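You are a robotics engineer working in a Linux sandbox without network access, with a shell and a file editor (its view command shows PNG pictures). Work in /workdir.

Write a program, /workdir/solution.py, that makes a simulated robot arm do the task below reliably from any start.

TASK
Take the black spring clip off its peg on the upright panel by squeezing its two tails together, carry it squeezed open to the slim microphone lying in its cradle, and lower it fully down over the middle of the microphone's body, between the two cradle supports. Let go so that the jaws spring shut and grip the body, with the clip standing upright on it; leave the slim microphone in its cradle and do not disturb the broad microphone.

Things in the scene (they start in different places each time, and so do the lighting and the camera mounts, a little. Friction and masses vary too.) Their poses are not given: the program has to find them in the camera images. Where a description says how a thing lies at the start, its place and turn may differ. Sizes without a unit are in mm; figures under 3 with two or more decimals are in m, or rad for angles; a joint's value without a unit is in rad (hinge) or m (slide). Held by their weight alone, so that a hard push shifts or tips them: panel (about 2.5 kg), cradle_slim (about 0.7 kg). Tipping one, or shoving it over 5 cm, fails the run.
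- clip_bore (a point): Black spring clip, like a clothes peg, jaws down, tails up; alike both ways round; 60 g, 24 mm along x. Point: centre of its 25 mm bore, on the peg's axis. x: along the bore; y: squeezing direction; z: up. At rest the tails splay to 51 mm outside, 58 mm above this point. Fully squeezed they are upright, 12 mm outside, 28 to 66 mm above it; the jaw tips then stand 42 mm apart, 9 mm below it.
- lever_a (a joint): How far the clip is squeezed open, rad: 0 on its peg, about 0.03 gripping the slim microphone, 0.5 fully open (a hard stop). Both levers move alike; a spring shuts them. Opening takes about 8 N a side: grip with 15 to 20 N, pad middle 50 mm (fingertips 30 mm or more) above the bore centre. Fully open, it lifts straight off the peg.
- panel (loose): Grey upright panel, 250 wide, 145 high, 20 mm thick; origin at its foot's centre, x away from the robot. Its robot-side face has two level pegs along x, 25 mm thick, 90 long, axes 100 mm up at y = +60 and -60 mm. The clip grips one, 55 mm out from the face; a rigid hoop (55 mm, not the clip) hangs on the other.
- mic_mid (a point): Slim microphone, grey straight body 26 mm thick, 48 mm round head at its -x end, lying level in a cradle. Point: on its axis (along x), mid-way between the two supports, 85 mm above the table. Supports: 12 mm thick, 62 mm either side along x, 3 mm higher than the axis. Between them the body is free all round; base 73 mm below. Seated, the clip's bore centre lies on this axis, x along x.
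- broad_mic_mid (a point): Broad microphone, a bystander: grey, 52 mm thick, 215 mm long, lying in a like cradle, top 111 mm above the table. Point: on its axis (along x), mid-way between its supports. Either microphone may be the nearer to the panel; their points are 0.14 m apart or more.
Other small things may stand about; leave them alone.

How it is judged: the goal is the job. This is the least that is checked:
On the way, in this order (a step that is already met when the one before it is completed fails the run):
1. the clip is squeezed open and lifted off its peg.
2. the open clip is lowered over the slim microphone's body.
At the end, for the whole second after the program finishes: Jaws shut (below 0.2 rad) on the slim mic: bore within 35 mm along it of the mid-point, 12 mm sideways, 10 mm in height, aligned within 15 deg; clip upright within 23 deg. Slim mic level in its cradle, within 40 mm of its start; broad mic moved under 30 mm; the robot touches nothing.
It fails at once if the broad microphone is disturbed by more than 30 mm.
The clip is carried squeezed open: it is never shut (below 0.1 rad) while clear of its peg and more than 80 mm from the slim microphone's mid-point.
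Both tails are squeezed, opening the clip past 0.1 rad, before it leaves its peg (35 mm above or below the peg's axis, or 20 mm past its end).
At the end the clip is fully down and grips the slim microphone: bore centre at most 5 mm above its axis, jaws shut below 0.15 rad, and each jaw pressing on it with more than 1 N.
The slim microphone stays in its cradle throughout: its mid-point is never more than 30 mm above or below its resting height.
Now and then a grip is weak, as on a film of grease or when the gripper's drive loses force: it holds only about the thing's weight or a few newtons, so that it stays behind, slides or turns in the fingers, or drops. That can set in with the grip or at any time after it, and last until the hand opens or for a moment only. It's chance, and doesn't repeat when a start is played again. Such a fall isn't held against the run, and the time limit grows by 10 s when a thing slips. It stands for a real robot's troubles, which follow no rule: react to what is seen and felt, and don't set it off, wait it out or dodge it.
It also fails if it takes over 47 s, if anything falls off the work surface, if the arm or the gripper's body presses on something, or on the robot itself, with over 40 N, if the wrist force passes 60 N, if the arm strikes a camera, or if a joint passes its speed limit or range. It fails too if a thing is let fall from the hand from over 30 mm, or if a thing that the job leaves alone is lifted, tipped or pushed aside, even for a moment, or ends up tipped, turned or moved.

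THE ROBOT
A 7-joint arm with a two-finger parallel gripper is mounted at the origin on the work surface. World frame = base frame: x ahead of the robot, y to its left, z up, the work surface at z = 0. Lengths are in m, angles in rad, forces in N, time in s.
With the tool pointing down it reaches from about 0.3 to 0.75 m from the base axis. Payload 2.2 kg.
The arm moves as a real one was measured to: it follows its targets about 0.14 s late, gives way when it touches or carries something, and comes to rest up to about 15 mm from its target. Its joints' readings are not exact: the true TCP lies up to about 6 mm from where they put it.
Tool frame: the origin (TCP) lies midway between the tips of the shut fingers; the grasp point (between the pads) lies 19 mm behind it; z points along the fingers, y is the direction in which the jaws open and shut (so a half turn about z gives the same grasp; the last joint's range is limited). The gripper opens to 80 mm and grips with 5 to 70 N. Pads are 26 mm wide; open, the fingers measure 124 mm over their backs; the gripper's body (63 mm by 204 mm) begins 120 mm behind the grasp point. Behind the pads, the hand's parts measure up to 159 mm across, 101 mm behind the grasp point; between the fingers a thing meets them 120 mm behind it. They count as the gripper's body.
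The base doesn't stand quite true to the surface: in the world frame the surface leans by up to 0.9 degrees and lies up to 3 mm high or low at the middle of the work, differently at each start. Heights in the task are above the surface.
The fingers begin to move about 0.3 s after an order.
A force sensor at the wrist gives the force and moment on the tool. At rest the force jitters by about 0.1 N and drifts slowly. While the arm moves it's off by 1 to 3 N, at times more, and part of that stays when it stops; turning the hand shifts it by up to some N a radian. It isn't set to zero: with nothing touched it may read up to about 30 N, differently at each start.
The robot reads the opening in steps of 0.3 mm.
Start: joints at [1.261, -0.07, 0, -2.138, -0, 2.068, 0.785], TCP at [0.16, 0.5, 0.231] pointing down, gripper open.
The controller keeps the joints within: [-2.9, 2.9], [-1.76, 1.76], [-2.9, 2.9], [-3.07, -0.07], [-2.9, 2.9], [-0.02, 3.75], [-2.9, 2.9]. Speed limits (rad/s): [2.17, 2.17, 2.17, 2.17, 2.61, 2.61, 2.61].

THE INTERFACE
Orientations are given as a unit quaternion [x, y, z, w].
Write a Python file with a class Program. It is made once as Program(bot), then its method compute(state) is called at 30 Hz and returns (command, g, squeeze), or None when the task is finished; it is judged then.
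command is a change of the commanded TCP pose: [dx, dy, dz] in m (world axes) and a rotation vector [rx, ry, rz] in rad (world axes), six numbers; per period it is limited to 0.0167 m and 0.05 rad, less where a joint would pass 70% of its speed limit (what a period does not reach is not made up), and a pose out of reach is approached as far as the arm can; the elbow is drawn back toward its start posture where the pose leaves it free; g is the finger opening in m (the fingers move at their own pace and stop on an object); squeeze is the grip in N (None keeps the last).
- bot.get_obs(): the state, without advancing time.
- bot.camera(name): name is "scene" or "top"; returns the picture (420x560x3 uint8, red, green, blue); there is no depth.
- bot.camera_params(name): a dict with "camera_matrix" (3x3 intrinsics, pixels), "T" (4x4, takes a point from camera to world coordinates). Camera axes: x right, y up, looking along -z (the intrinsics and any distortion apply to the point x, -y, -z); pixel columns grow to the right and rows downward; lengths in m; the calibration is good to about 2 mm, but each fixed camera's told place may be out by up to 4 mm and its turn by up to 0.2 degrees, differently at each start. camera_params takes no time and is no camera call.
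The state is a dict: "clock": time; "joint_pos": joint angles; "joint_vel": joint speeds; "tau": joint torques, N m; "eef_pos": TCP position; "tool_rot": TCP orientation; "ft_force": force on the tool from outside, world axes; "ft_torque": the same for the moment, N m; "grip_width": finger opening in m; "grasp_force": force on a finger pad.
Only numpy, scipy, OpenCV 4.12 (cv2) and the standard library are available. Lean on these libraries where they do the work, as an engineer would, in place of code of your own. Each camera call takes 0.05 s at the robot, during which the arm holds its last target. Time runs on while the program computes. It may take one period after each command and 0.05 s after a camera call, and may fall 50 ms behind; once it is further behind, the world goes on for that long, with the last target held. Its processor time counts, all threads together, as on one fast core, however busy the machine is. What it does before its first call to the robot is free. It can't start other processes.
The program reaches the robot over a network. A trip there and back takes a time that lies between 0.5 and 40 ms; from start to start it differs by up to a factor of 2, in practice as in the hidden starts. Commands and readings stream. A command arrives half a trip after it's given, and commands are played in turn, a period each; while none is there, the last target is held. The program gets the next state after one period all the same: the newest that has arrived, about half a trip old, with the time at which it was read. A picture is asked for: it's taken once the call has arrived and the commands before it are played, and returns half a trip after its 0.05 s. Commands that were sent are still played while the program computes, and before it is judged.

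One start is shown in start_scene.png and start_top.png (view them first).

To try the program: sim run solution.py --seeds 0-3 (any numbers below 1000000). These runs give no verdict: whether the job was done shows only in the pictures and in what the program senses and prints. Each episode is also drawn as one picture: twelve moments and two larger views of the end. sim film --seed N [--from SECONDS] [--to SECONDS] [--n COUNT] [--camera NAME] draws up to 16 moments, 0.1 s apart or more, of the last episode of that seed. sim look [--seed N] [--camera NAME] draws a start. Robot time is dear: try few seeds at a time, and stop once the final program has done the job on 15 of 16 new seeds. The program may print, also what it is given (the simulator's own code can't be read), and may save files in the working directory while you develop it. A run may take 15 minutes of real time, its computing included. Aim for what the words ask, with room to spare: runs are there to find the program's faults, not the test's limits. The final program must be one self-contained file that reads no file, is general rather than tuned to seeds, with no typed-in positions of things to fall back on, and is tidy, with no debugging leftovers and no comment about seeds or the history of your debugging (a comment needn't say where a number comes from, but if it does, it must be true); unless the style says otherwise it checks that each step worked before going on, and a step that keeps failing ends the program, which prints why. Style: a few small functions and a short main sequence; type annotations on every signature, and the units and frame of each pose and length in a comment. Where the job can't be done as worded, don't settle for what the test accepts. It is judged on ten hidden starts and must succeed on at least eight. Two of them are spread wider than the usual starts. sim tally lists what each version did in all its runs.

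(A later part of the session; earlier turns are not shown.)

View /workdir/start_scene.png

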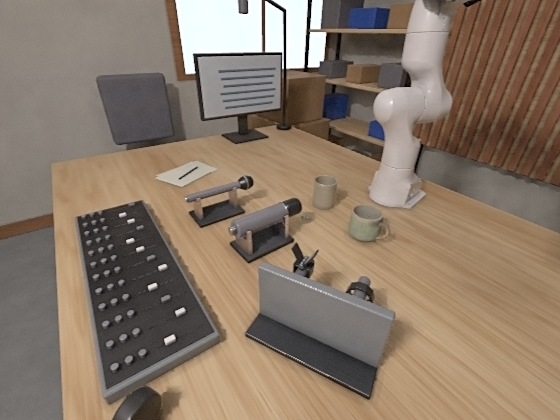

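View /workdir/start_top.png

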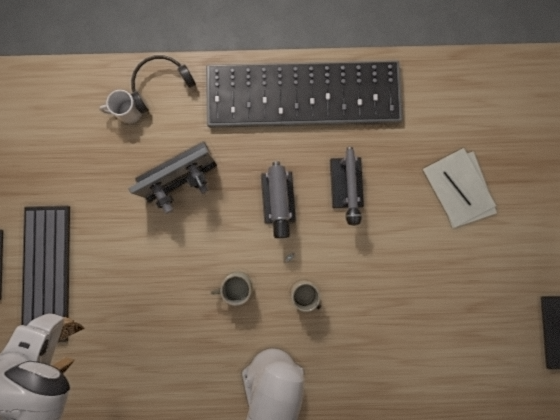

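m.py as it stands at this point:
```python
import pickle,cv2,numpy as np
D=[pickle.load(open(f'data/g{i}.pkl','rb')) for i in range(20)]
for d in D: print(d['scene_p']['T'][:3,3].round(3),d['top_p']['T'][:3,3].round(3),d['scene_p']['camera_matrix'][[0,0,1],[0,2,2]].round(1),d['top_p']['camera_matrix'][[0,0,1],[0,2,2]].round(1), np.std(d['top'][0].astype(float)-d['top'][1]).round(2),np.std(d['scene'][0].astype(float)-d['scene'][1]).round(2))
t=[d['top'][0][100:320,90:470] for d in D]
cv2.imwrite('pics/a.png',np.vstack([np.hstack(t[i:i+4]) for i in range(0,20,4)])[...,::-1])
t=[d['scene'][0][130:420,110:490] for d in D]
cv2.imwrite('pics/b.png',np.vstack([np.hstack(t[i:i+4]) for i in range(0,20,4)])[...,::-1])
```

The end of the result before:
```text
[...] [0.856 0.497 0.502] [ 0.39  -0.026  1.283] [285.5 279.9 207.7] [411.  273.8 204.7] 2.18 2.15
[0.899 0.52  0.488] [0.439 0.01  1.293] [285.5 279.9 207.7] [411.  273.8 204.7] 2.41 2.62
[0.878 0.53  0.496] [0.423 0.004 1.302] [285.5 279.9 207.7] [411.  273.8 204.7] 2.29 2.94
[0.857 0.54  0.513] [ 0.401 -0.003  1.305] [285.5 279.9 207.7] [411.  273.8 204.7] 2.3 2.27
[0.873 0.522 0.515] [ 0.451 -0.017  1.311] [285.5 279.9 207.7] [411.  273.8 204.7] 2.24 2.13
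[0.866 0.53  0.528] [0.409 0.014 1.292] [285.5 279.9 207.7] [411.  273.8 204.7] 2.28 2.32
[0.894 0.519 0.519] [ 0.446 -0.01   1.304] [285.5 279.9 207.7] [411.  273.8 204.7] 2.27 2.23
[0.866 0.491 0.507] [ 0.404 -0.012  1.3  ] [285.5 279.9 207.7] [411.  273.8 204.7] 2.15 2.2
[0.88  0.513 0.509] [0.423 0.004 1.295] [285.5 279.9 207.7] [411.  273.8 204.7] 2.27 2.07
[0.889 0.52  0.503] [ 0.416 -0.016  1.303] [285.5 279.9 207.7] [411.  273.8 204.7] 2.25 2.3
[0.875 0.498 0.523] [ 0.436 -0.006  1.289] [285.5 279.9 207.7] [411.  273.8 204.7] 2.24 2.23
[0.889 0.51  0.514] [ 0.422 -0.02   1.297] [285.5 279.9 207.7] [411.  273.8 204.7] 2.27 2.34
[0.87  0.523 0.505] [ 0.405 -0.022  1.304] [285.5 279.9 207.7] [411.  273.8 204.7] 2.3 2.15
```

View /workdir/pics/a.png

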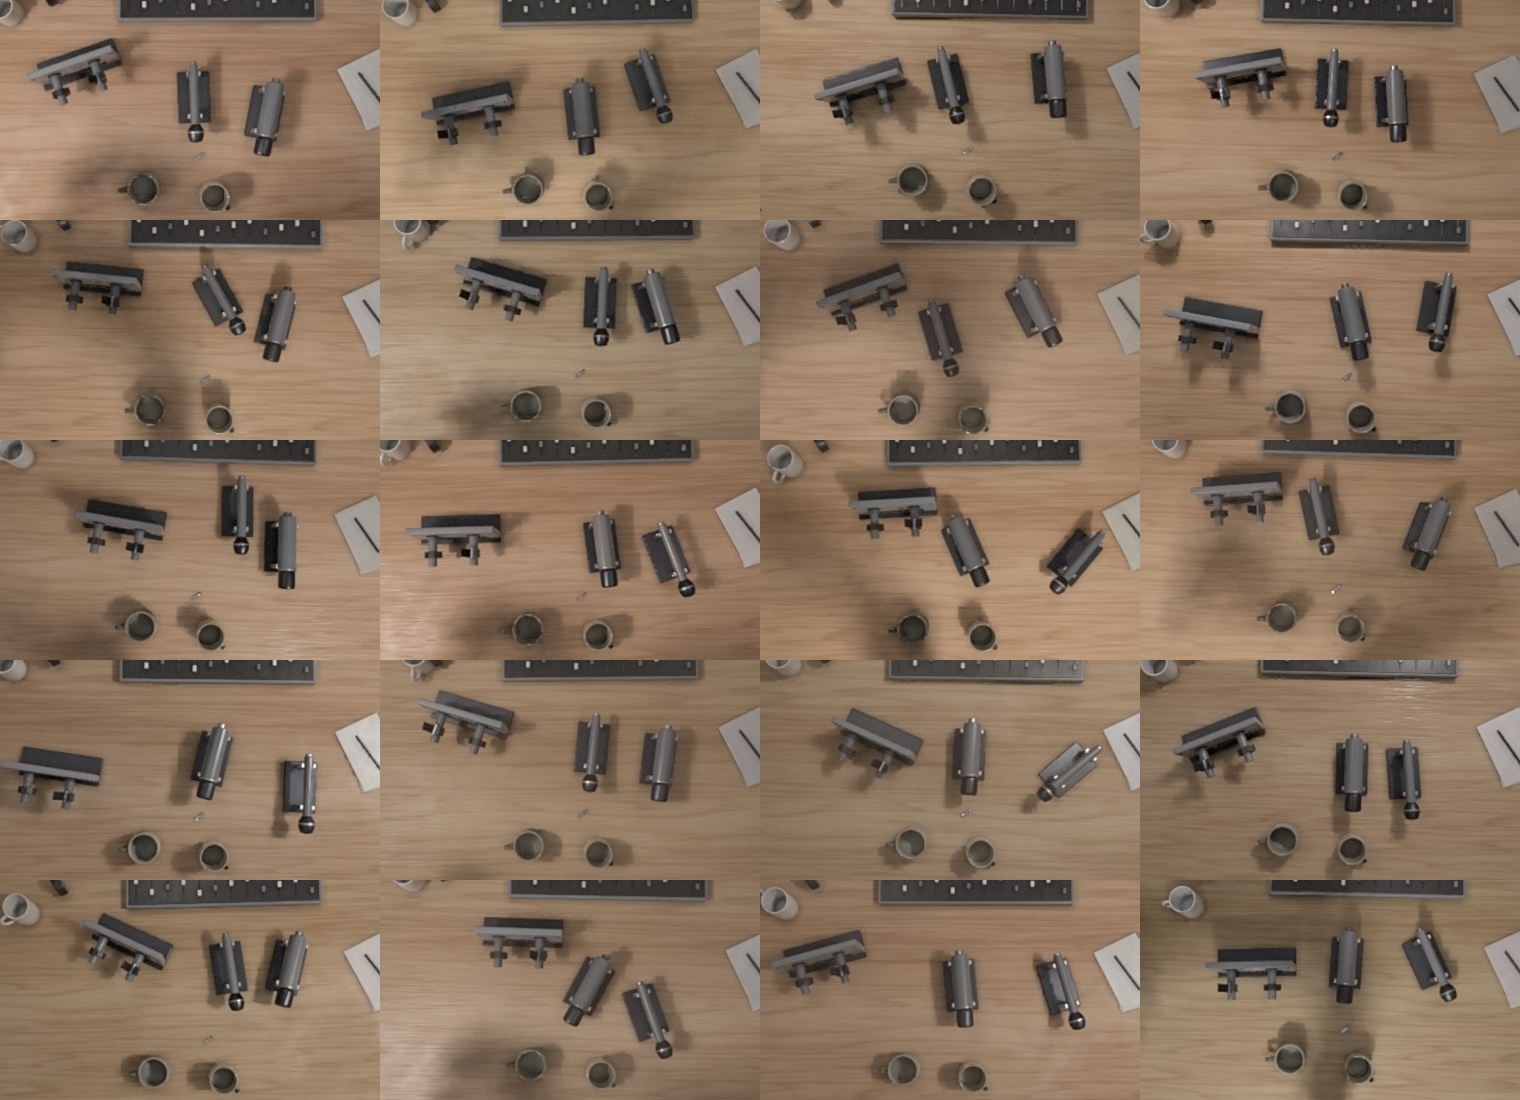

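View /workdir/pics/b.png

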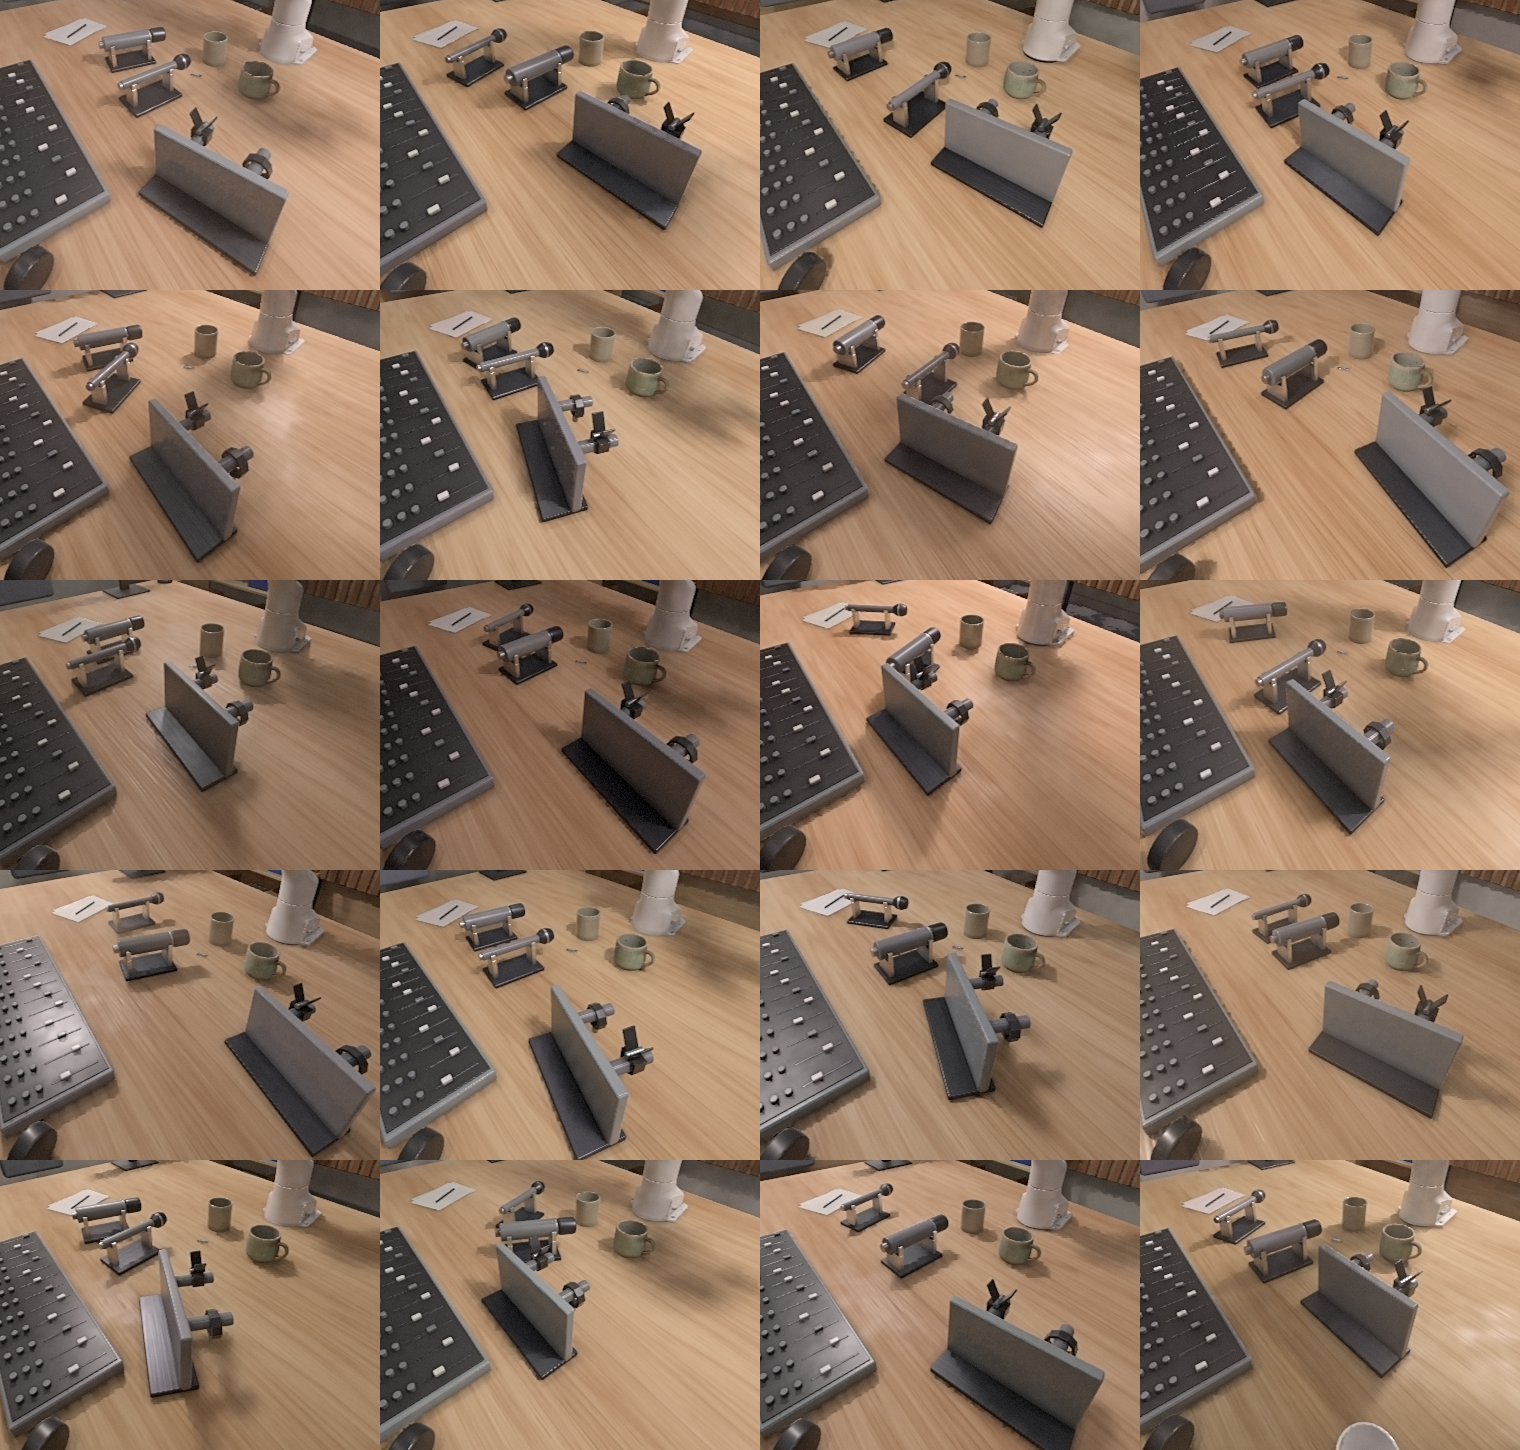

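```bash
cd /workdir; cat > m.py <<'E'
import pickle,cv2,numpy as np
D=[pickle.load(open(f'data/g{i}.pkl','rb')) for i in range(20)]
def z(i,c,x,y,w,h,s):
    im=np.mean(D[i][c],0)[y:y+h,x:x+w]; im=255*(im/255)**.7
    return cv2.resize(im,None,fx=s,fy=s,interpolation=cv2.INTER_CUBIC)[...,::-1]
cv2.imwrite('pics/a.png',np.vstack([z(13,'top',120,120,290,130,5),z(12,'top',90+0,150,330,130,5)[:,-1450:]]))
cv2.imwrite('pics/b.png',np.hstack([z(13,'scene',180,150,220,260,4),z(0,'scene',200,150,220,260,4)]))
E
python3 m.py
```

View /workdir/pics/a.png

View /workdir/pics/b.png

```text
[ WARN:0@0.192] global loadsave.cpp:1063 imwrite_ Unsupported depth image for selected encoder is fallbacked to CV_8U.
```

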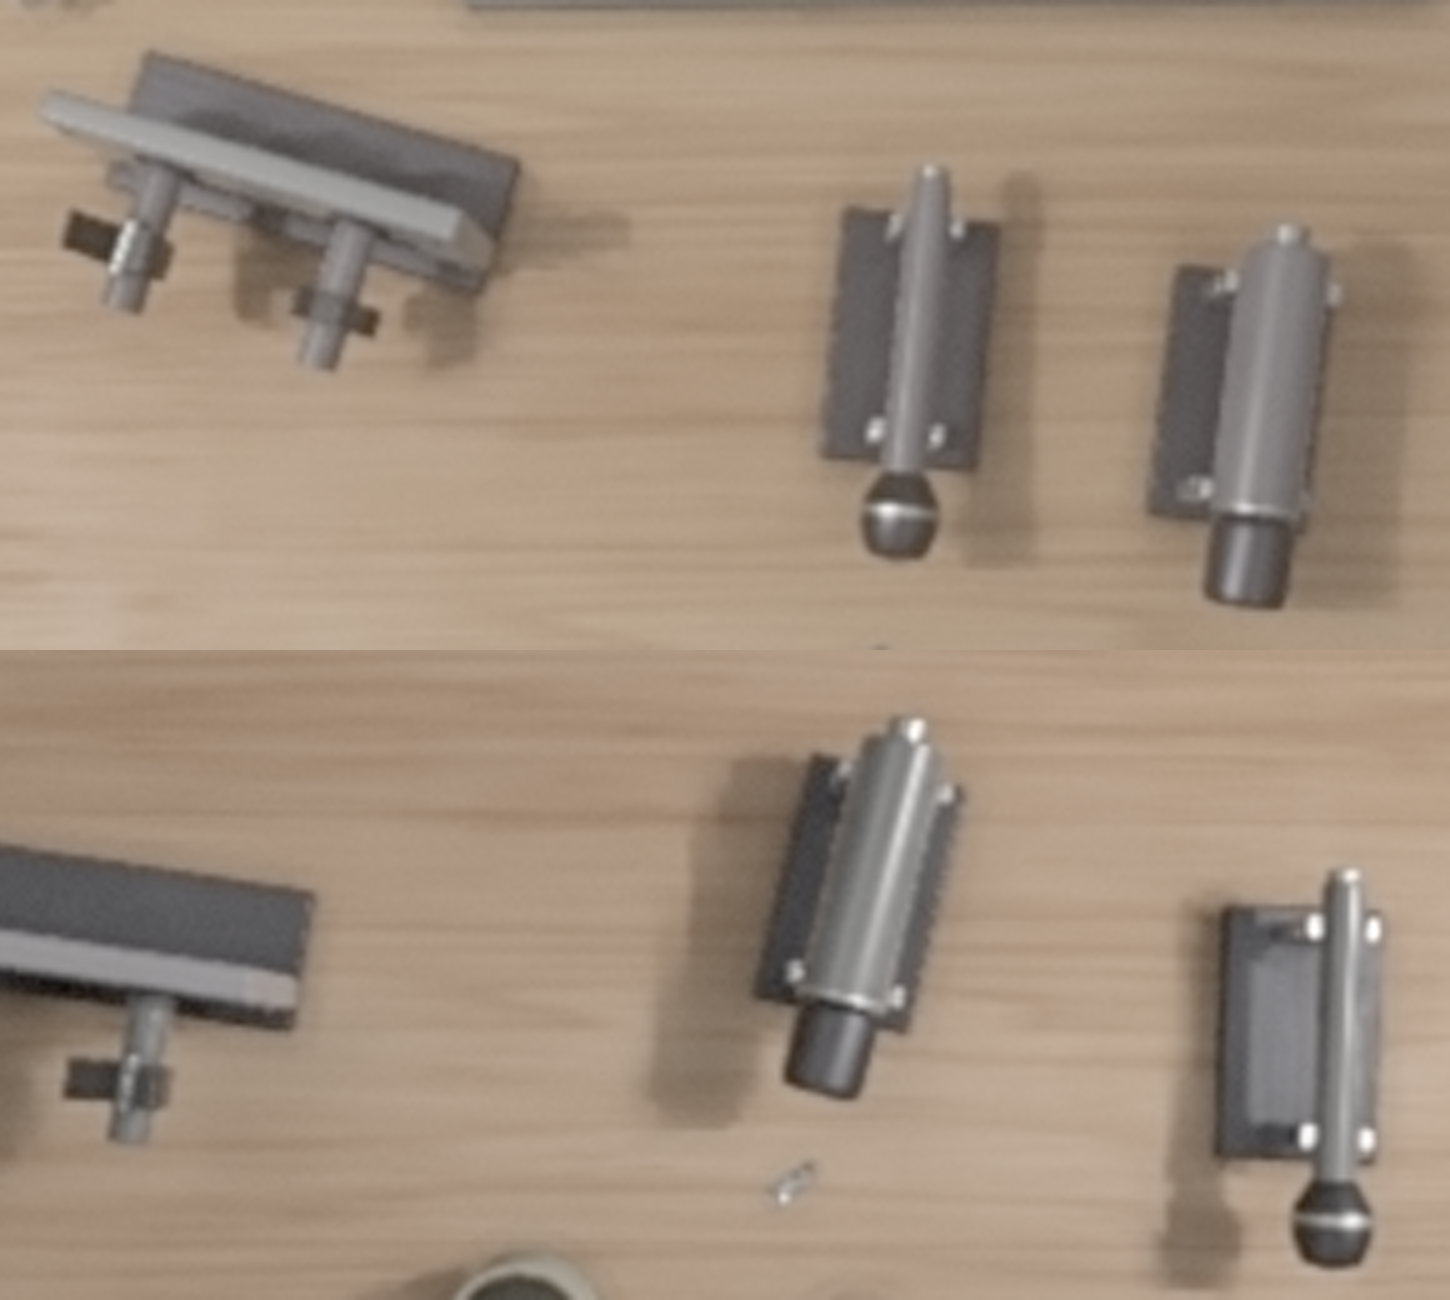

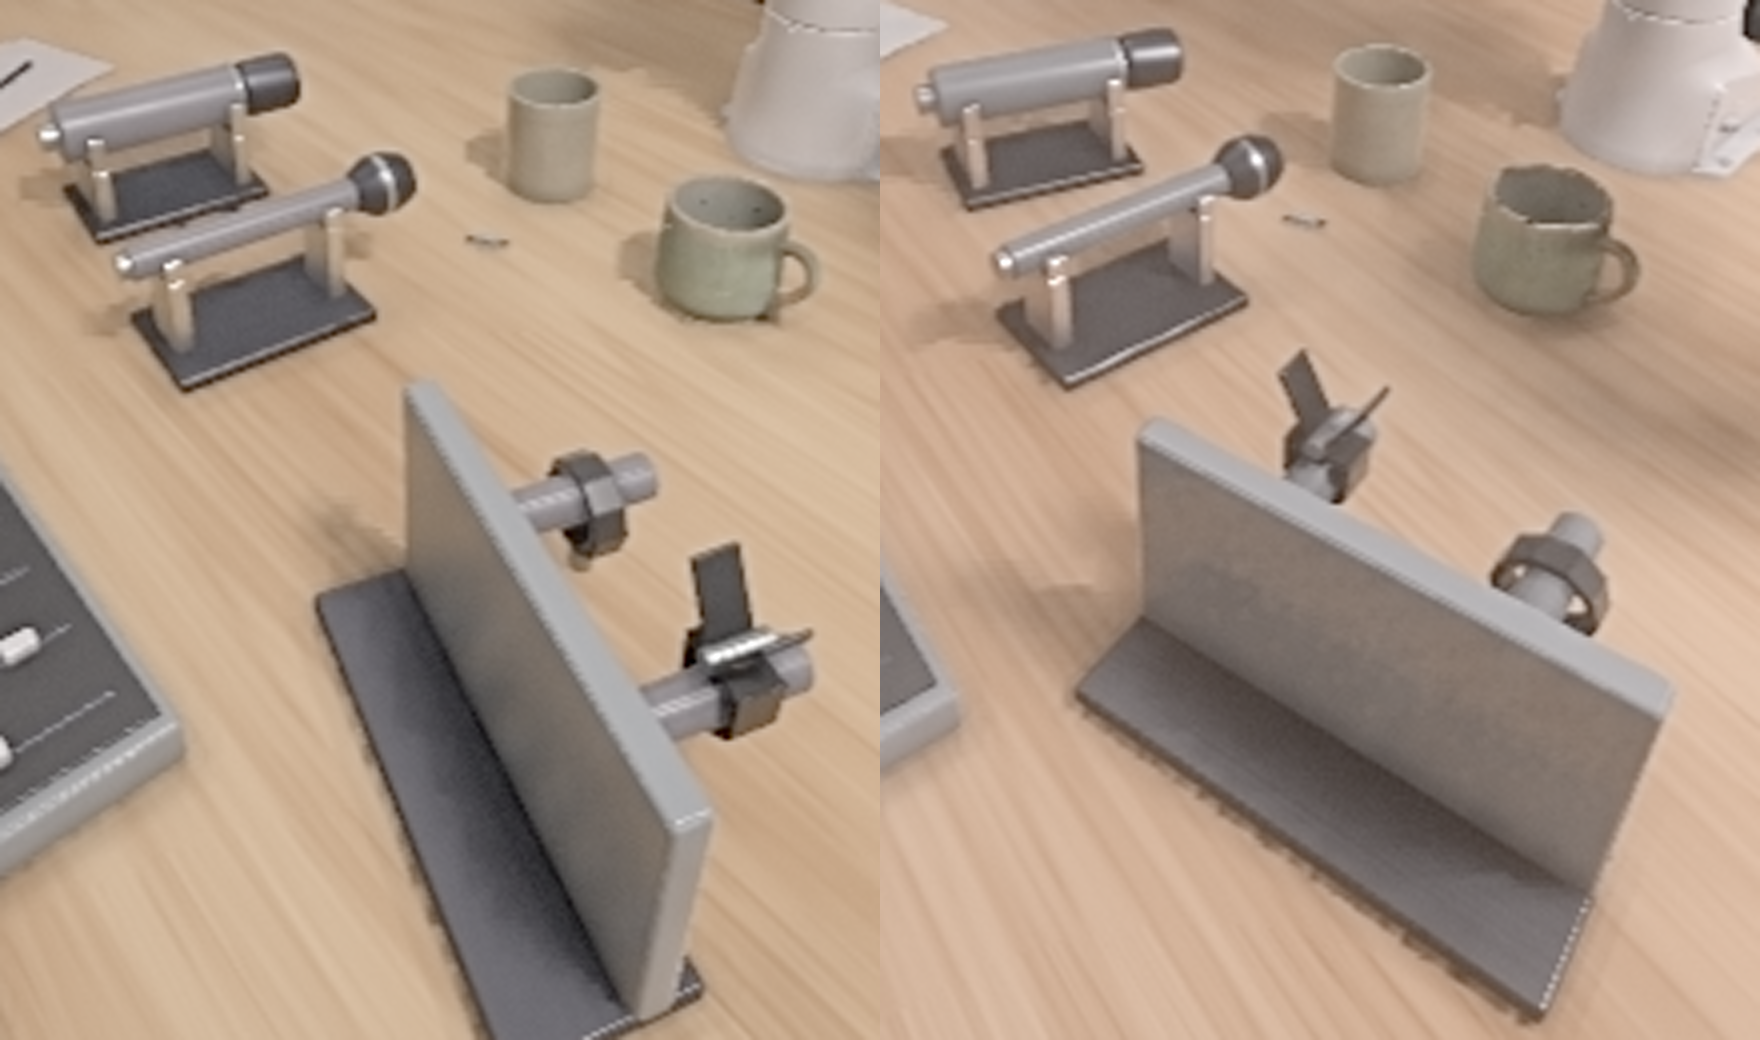

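```bash
cd /workdir; cat > m.py <<'E'
import pickle,cv2,numpy as np
D=[pickle.load(open(f'data/g{i}.pkl','rb')) for i in range(20)]
def f(d,c):
    im=np.mean(d[c],0); s=(im[...,0]-im[...,2])/(im[...,0]+im[...,2]+20)
    m=np.median(s[130:320,110:470]); print(c,round(m,3),end=' ')
    return np.clip(s/m*200,0,255).astype(np.uint8)
t=[f(d,'top')[100:320,90:470] for d in D]
cv2.imwrite('pics/a.png',np.vstack([np.hstack(t[i:i+4]) for i in range(0,20,4)]))
t=[f(d,'scene')[130:420,110:490] for d in D]
cv2.imwrite('pics/b.png',np.vstack([np.hstack(t[i:i+4]) for i in range(0,20,4)]))
E
python3 m.py
```

View /workdir/pics/a.png

View /workdir/pics/b.png

```text
top 0.19 top 0.19 top 0.186 top 0.194 top 0.194 top 0.165 top 0.183 top 0.196 top 0.183 top 0.205 top 0.206 top 0.196 top 0.181 top 0.181 top 0.173 top 0.177 top 0.185 top 0.171 top 0.187 top 0.176 scene 0.191 scene 0.2 scene 0.203 scene 0.212 scene 0.191 scene 0.189 scene 0.186 scene 0.216 scene 0.173 scene 0.228 scene 0.206 scene 0.203 scene 0.183 scene 0.205 scene 0.178 scene 0.2 scene 0.191 scene 0.196 scene 0.187 scene 0.18
```

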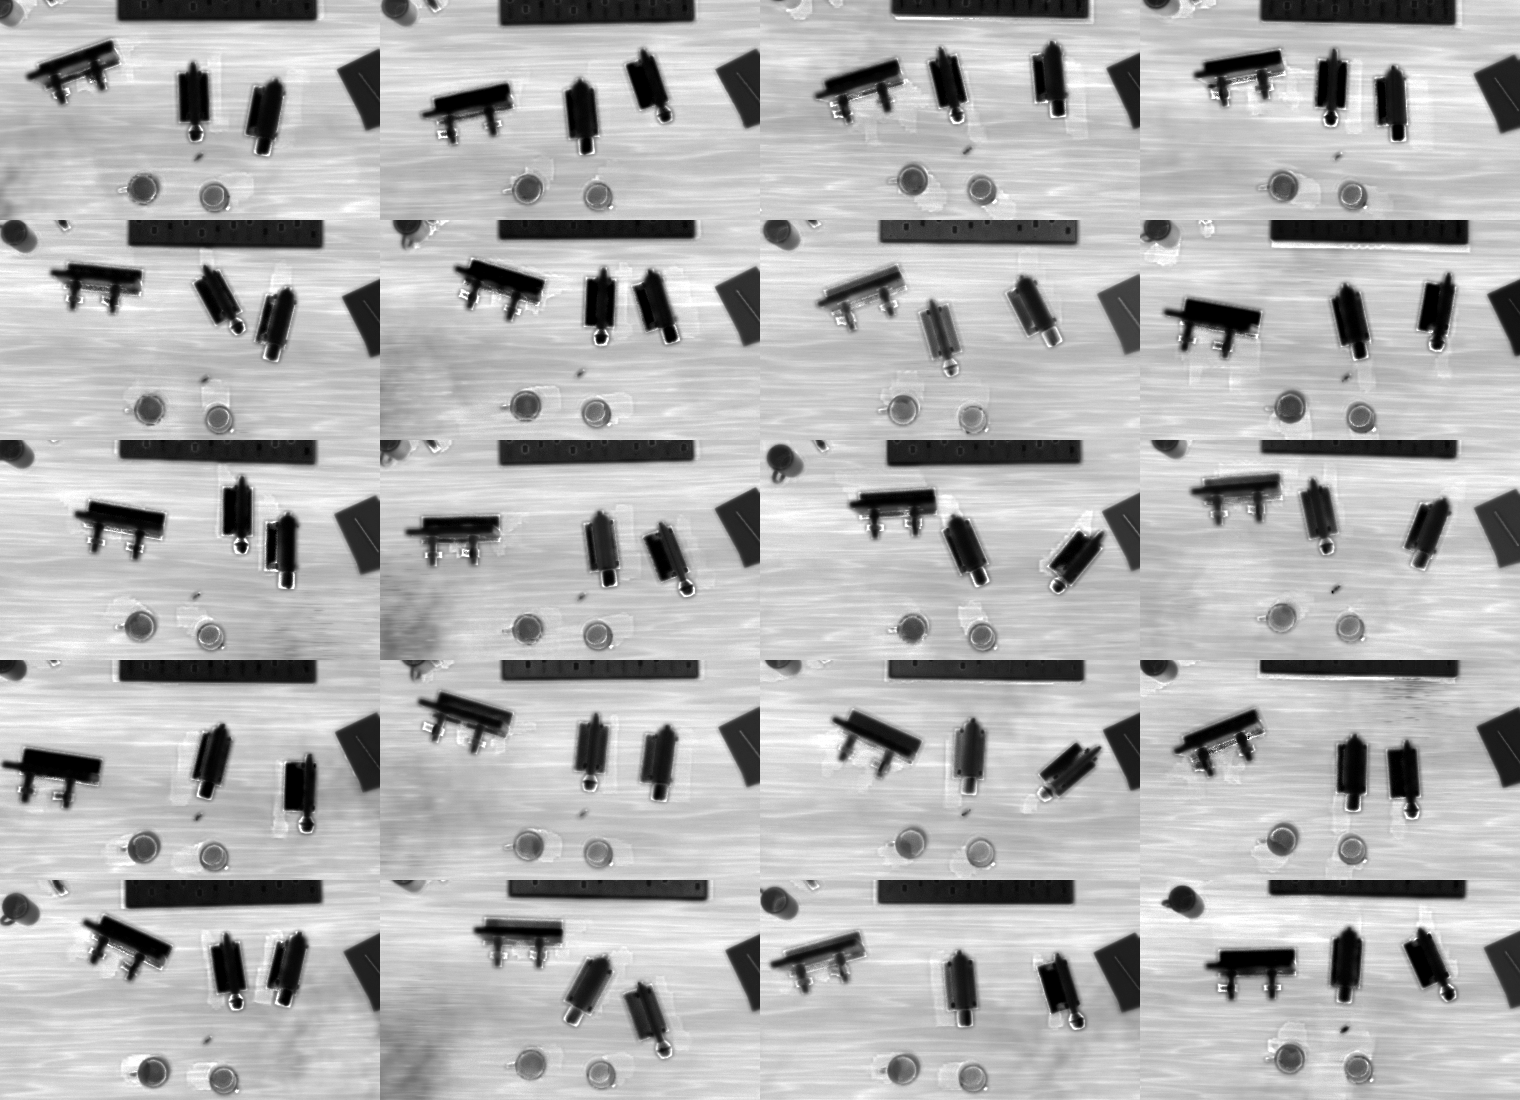

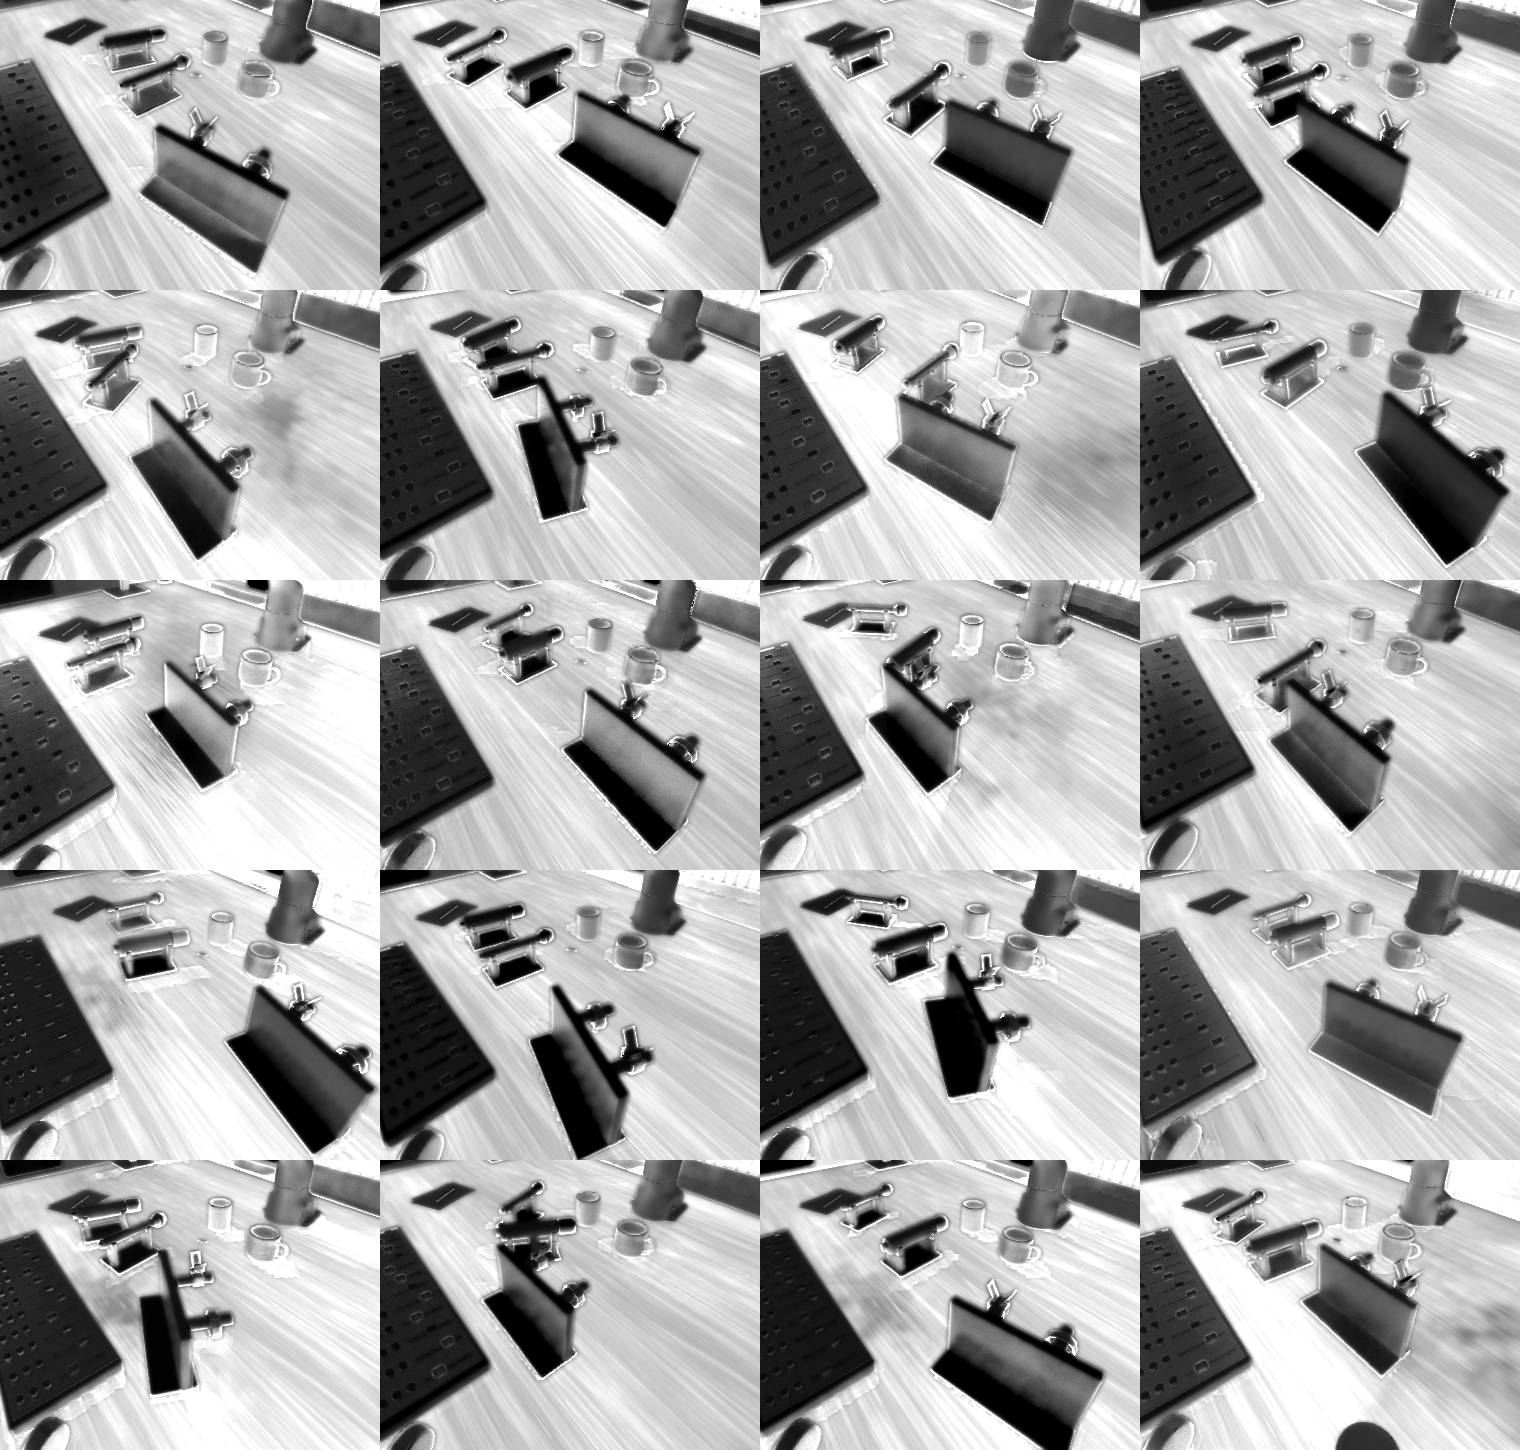

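```bash
cd /workdir; cat > vis.py <<'E'
from __future__ import annotations
from dataclasses import dataclass
from itertools import product
import cv2, numpy as np
from scipy.ndimage import map_coordinates
from scipy.optimize import least_squares
from scipy.spatial import ConvexHull
from scipy.spatial.transform import Rotation
Array=np.ndarray
def box(x,y,z): return np.array(list(product(x,y,z)))/1000
def rod(profile,y,z):
    a=np.linspace(0,2*np.pi,16,endpoint=False)
    return np.array([(x,y+r*np.cos(t),z+r*np.sin(t)) for x,r in profile for t in a])/1000
S0=dict(fx0=-15,fx1=70,fy=125,fz=10,bx=78,by=48,sy=22,se=97,ser=10,hc=-110,h0=-84,h1=-136,h1r=12,b1=85,b0=-80,b2=-130,br=23,bsy=35,pt=20,pw=125,ph=145,pl=90)
def models(S):
    g=type('S',(),S)
    panel=[box((g.fx0,g.fx1),(-g.fy,g.fy),(0,g.fz)),box((0,g.pt),(-g.pw,g.pw),(g.fz,g.ph))]+[rod([(0,12.5),(-g.pl,12.5)],y,100) for y in(-60,60)]
    cr=lambda w:[box((-g.bx,g.bx),(-g.by,g.by),(0,12))]+[box((x-6,x+6),(-w,w),(12,88)) for x in(-62,62)]
    slim=cr(g.sy)+[rod([(g.se,g.ser),(70,13),(g.h0,13)],0,85),rod([(g.h0,13),(g.hc+8,23),(g.hc,24),(g.hc-12,22),(g.h1,g.h1r)],0,85)]
    broad=cr(g.bsy)+[rod([(g.b1,26),(g.b0,26)],0,85),rod([(g.b0,g.br),(g.b2,g.br)],0,85)]
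    return [panel,slim,broad]
@dataclass
class View:
    image:Array; K:Array; T:Array
    def project(s,p):
        c=(p-s.T[:3,3])@s.T[:3,:3]*[1,-1,-1]
        return (c/c[...,2:])@s.K[:2].T
    def nudged(s,e):
        T=s.T.copy(); T[:3,3]+=e[:3]; T[:3,:3]=cv2.Rodrigues(e[3:])[0]@T[:3,:3]
        return View(s.image,s.K,T)
    def sample(s,px):
        return cv2.remap(s.image,px.astype(np.float32),None,cv2.INTER_CUBIC,borderMode=cv2.BORDER_REPLICATE)
MID=np.array([.5,0,0])
def place(p,pose,table=np.zeros(3)):
    q=p@cv2.Rodrigues(np.array([0,0,pose[2]],float))[0].T+[pose[0],pose[1],0]
    return (q-MID)@cv2.Rodrigues(np.array([table[0],table[1],0]))[0].T+MID+[0,0,table[2]]
def silhouette(view,parts,origin,size,scale=1):
    m=np.zeros(size,np.uint8)
    for p in parts:
        px=((view.project(p)-origin)*scale*16).round().astype(np.int32)
        cv2.fillConvexPoly(m,cv2.convexHull(px),1,shift=4)
    return m
def not_wood(im):
    warm=im[...,0]-im[...,2]; lum=im.mean(2); 
    sat=warm/(cv2.GaussianBlur(lum,(0,0),1.2)+10)
    grey=np.clip(2.5*(.85-sat/np.median(sat)),0,1)
    dark=np.clip(5*(.55-lum/np.median(lum)),0,1)
    return np.maximum(grey,dark).astype(np.float32)
def candidates(view,model,n):
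    mask=cv2.pyrDown(not_wood(view.image)); half=View(mask,np.diag([.5,.5,1])@view.K,view.T)
    found=[]
    for y,yaw in product(np.arange(-.5,.51,.125),np.radians(np.arange(-90,91,6))):
        parts=[place(p,(.55,y,yaw)) for p in model]
        px=half.project(np.vstack(parts)); lo=np.floor(px.min(0)).astype(int)-3; hi=np.ceil(px.max(0)).astype(int)+4
        ins=silhouette(half,parts,lo,(hi-lo)[::-1]); ring=cv2.dilate(ins,np.ones((3,3)))-ins
        t=(ins/ins.sum()-ring/ring.sum()).astype(np.float32)
        a=np.maximum(lo-(12,40),0); b=hi+(12,40)
        _,s,_,at=cv2.minMaxLoc(cv2.matchTemplate(mask[a[1]:b[1],a[0]:b[0]],t,cv2.TM_CCORR))
        c=half.project(np.array([.55,y,.05]))+a+at-lo
        ray=view.T[:3,:3]@(np.linalg.solve(half.K,[*c,1])*[1,-1,-1]); p=view.T[:3,3]+ray*(.05-view.T[2,3])/ray[2]
        found.append((s,p[0],p[1],yaw))
    best=[]
    for f in sorted(found,reverse=True):
        if all(np.hypot(f[1]-b[1],f[2]-b[2])>.08 for b in best): best.append(np.array(f))
    return best[:n]
def outline(view,model,pose,table):
    """visible contour points (model frame) and image normals"""
    world=[place(p,pose,table) for p in model]; P=[];N=[];I=[]
    for i,(part,w) in enumerate(zip(model,world)):
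        px=view.project(w); h=cv2.convexHull(px.astype(np.float32),returnPoints=False)[:,0]; h=np.r_[h,h[0]]
        d=np.diff(px[h],axis=0); L=np.linalg.norm(d,axis=1); s=np.r_[0,np.cumsum(L)]; at=np.arange(1,s[-1],2.)
        k=np.searchsorted(s,at)-1; f=((at-s[k])/L[k])[:,None]
        P.append(part[h[k]]*(1-f)+part[h[k+1]]*f); N.append(d[k][:,::-1]*[1,-1]/L[k,None]); I+= [i]*len(k)
    return np.vstack(P),np.vstack(N),np.array(I)
def hidden(view,pts,parts):
    eye=view.T[:3,3]; d=eye-pts; d/=np.linalg.norm(d,axis=1,keepdims=True); out=np.zeros(len(pts),bool)
    for p in parts:
        eq=ConvexHull(p).equations; dist=pts@eq[:,:3].T+eq[:,3]+.001; rate=d@eq[:,:3].T; t=-dist/(rate+1e-12)
        out|=np.where(rate<0,t,0).max(1).clip(0)<np.where(rate>0,t,9).min(1)
    return out
def edges(view,px,n,reach):
    t=np.arange(-reach-.5,reach+.51,.25)
    prof=view.sample(px[:,None]+t[:,None]*n[:,None])
    f=np.dstack([prof.mean(2),1.5*(prof[...,0]-prof[...,2])])
    g=np.linalg.norm(f[:,4:]-f[:,:-4],axis=2); t=t[2:-2]
    k=(g*np.exp(-.5*(t/reach/1.5)**2)).argmax(1); s=g[np.arange(len(k)),k]*((k>0)&(k<len(t)-1))
    return t[k],np.clip(s/15,0,1)
PRI=np.r_[.008,.008,.002,np.tile([.002]*3+[.002]*3,2)]
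def matches(views,M,poses,err,reach):
    out=[]; allp=[place(p,q,err[:3]) for m,q in zip(M,poses) for p in m]
    for j,v in enumerate(views):
        v=v.nudged(err[3+6*j:9+6*j])
        for i,(m,q) in enumerate(zip(M,poses)):
            P,N,I=outline(v,m,q,err[:3]); W=place(P,q,err[:3]); ok=~hidden(v,W,allp); P,N,W=P[ok],N[ok],W[ok]
            px=v.project(W); t,w=edges(v,px,N,reach); out.append((j,i,P,N,px+t[:,None]*N,w,t))
    return out
def refine(views,M,poses,err=np.zeros(15),reaches=(5,4,3,2,2)):
    x=np.r_[err,np.ravel(poses)]
    for r in reaches:
        ms=matches(views,M,x[15:].reshape(-1,3),x[:15],r)
        def res(x):
            vs=[v.nudged(x[3+6*j:9+6*j]) for j,v in enumerate(views)]
            e=np.concatenate([((vs[j].project(place(P,x[15+3*i:18+3*i],x[:3]))-Q)*N).sum(1) for j,i,P,N,Q,w,t in ms])
            w=np.concatenate([m[5] for m in ms]); c=r/4
            return np.r_[w*np.sign(e)*c*np.sqrt(np.log1p((e/c)**2))/1.0,x[:15]/PRI]
        x=least_squares(res,x,x_scale=.003,max_nfev=5,method='trf').x
    ms=matches(views,M,x[15:].reshape(-1,3),x[:15],2)
    sc=np.array([np.mean(w*np.exp(-.5*(t/.7)**2)) for *_,w,t in ms]).reshape(len(views),-1)
    return x[15:].reshape(-1,3),x[:15],sc,ms
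def load(i):
    import pickle
    d=pickle.load(open(f'data/g{i}.pkl','rb'))
    return [View(np.mean(d[c],0).astype(np.float32),d[c+'_p']['camera_matrix'],d[c+'_p']['T']) for c in('top','scene')]
def draw(views,poses,err,ms,s=4):
    o=[]
    for j,v in enumerate(views):
        im=cv2.resize((255*(v.image/255)**.7).astype(np.uint8),None,fx=s,fy=s,interpolation=cv2.INTER_CUBIC)[...,::-1].copy(); v=v.nudged(err[3+6*j:9+6*j]); A=[]
        for jj,i,P,*_ in ms:
            if jj==j:
                for p in (v.project(place(P,poses[i],err[:3]))+.5)*s-.5: cv2.circle(im,tuple(int(round(a)) for a in p),1,[(0,0,255),(0,255,0),(255,0,0)][i],-1); A.append(p)
        a=np.maximum(np.min(A,0).astype(int)-20,0);b=np.max(A,0).astype(int)+20; o.append(im[a[1]:b[1],a[0]:b[0]])
    W=max(i.shape[1] for i in o)
    return np.vstack([np.pad(i,((0,0),(0,W-i.shape[1]),(0,0))) for i in o])
E
cat > t.py <<'E'
from vis import *
import time,pickle
np.set_printoptions(precision=3,suppress=True,linewidth=200)
M=models(S0);R=[]
for i in range(20):
    V=load(i);t=time.process_time()
    C=[candidates(V[0],m,3) for m in M];t1=time.process_time()
    poses,err,sc,ms=refine(V,M,[c[0][1:] for c in C]);R.append((poses,err))
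    print(i,[np.array(c)[:,0] for c in C],poses.ravel(),sc.ravel(),round(t1-t,2),round(time.process_time()-t1,2))
    if i==13: cv2.imwrite('pics/a.png',draw(V,poses,err,ms))
pickle.dump(R,open('R.pkl','wb'))
E
OMP_NUM_THREADS=1 python3 t.py
```

View /workdir/pics/a.png

```text
0 [array([0.711, 0.548, 0.502]), array([0.747, 0.732, 0.516]), array([0.773, 0.717, 0.54 ])] [ 0.609  0.297  0.343  0.48  -0.271 -0.202  0.478 -0.272 -0.215] [0.472 0.711 0.696 0.501 0.738 0.791] 0.63 0.57
1 [array([0.71 , 0.518, 0.512]), array([0.795, 0.762, 0.569]), array([0.8  , 0.775, 0.588])] [ 0.496  0.273  0.191  0.578 -0.272  0.293  0.486 -0.063  0.081] [0.668 0.705 0.627 0.597 0.835 0.757] 0.51 0.58
2 [array([0.622, 0.531, 0.501]), array([0.767, 0.746, 0.509]), array([0.793, 0.773, 0.537])] [ 0.529  0.261  0.323  0.564  0.005  0.263  0.585 -0.312  0.098] [0.633 0.793 0.684 0.667 0.854 0.771] 0.51 0.58
3 [array([0.656, 0.548, 0.506]), array([0.783, 0.729, 0.493]), array([0.774, 0.751, 0.54 ])] [ 0.594  0.232  0.196  0.576 -0.039 -0.041  0.527 -0.229  0.067] [0.564 0.748 0.63  0.675 0.742 0.805] 0.59 0.65
4 [array([0.687, 0.551, 0.523]), array([0.802, 0.738, 0.546]), array([0.792, 0.788, 0.521])] [ 0.635  0.269 -0.087  0.607 -0.099  0.513  0.607 -0.1    0.519] [0.647 0.793 0.447 0.637 0.785 0.412] 0.44 0.51
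5 [array([0.737, 0.522, 0.502]), array([0.784, 0.763, 0.545]), array([0.81 , 0.771, 0.546])] [ 0.614  0.179 -0.3    0.57  -0.127 -0.059  0.564 -0.296  0.285] [0.669 0.823 0.684 0.584 0.751 0.717] 0.56 0.57
6 [array([0.654, 0.504, 0.482]), array([0.754, 0.727, 0.539]), array([0.756, 0.726, 0.579])] [ 0.599  0.224  0.357  0.494 -0.004  0.299  0.574 -0.285  0.485] [0.625 0.732 0.652 0.577 0.682 0.786] 0.47 0.63
7 [array([0.628, 0.548, 0.506]), array([0.809, 0.756, 0.519]), array([0.8  , 0.781, 0.513])] [ 0.495  0.339 -0.157  0.568 -0.337 -0.165  0.528 -0.071  0.243] [0.704 0.825 0.669 0.605 0.871 0.77 ] 0.56 0.62
8 [array([0.699, 0.529, 0.489]), array([0.813, 0.747, 0.543]), array([0.799, 0.79 , 0.541])] [ 0.55   0.167 -0.15   0.616 -0.191  0.004  0.509 -0.328 -0.003] [0.683 0.699 0.748 0.728 0.733 0.721] 0.67 0.62
9 [array([0.711, 0.536, 0.51 ]), array([0.792, 0.723, 0.538]), array([0.779, 0.758, 0.534])] [ 0.543  0.315  0.002  0.476 -0.331  0.335  0.508 -0.129  0.108] [0.686 0.582 0.714 0.507 0.773 0.759] 0.45 0.53
10 [array([0.696, 0.551, 0.482]), array([0.772, 0.759, 0.503]), array([0.806, 0.737, 0.549])] [ 0.619  0.154  0.044  0.505 -0.059  0.398  0.507 -0.058  0.406] [0.635 0.657 0.706 0.62  0.737 0.742] 0.45 0.52
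11 [array([0.694, 0.532, 0.47 ]), array([0.781, 0.744, 0.503]), array([0.787, 0.755, 0.547])] [ 0.63   0.244  0.104  0.589  0.002  0.24   0.542 -0.339 -0.343] [0.591 0.717 0.66  0.586 0.731 0.751] 0.44 0.54
12 [array([0.676, 0.535, 0.497]), array([0.734, 0.716, 0.5  ]), array([0.768, 0.709, 0.529])] [ 0.476  0.374 -0.148  0.532 -0.101 -0.229  0.532 -0.102 -0.234] [0.723 0.648 0.653 0.615 0.739 0.69 ] 0.49 0.54
13 [array([0.721, 0.537, 0.467]), array([0.766, 0.742, 0.54 ]), array([0.793, 0.749, 0.538])] [ 0.641  0.293 -0.304  0.555 -0.092 -0.106  0.517 -0.3   -0.133] [0.649 0.681 0.58  0.61  0.772 0.707] 0.46 0.59
14 [array([0.707, 0.52 , 0.441]), array([0.756, 0.732, 0.536]), array([0.754, 0.732, 0.534])] [ 0.555  0.217 -0.417  0.485 -0.381 -0.858  0.531 -0.073 -0.039] [0.536 0.663 0.61  0.659 0.816 0.788] 0.59 0.61
15 [array([0.645, 0.519, 0.501]), array([0.761, 0.723, 0.49 ]), array([0.779, 0.733, 0.528])] [ 0.55   0.292  0.4    0.466 -0.264  0.086  0.478 -0.101 -0.003] [0.589 0.726 0.696 0.58  0.872 0.753] 0.64 0.6
16 [array([0.693, 0.557, 0.493]), array([0.739, 0.71 , 0.539]), array([0.752, 0.733, 0.537])] [ 0.64   0.185 -0.464  0.573 -0.133  0.124  0.571 -0.315 -0.264] [0.641 0.688 0.609 0.716 0.751 0.672] 0.52 0.67
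17 [array([0.719, 0.51 , 0.486]), array([0.761, 0.761, 0.503]), array([0.791, 0.738, 0.524])] [ 0.632  0.142 -0.022  0.417 -0.245  0.359  0.496 -0.068 -0.478] [0.596 0.696 0.679 0.648 0.777 0.69 ] 0.52 0.53
18 [array([0.672, 0.516, 0.5  ]), array([0.759, 0.73 , 0.505]), array([0.762, 0.76 , 0.535])] [ 0.588  0.352  0.273  0.513 -0.378  0.275  0.516 -0.069  0.093] [0.525 0.629 0.626 0.559 0.817 0.732] 0.67 0.73
19 [array([0.654, 0.532, 0.525]), array([0.806, 0.72 , 0.524]), array([0.769, 0.745, 0.575])] [ 0.526  0.222  0.036  0.57  -0.311  0.439  0.57  -0.313  0.43 ] [0.738 0.775 0.436 0.618 0.81  0.506] 0.65 0.72
```

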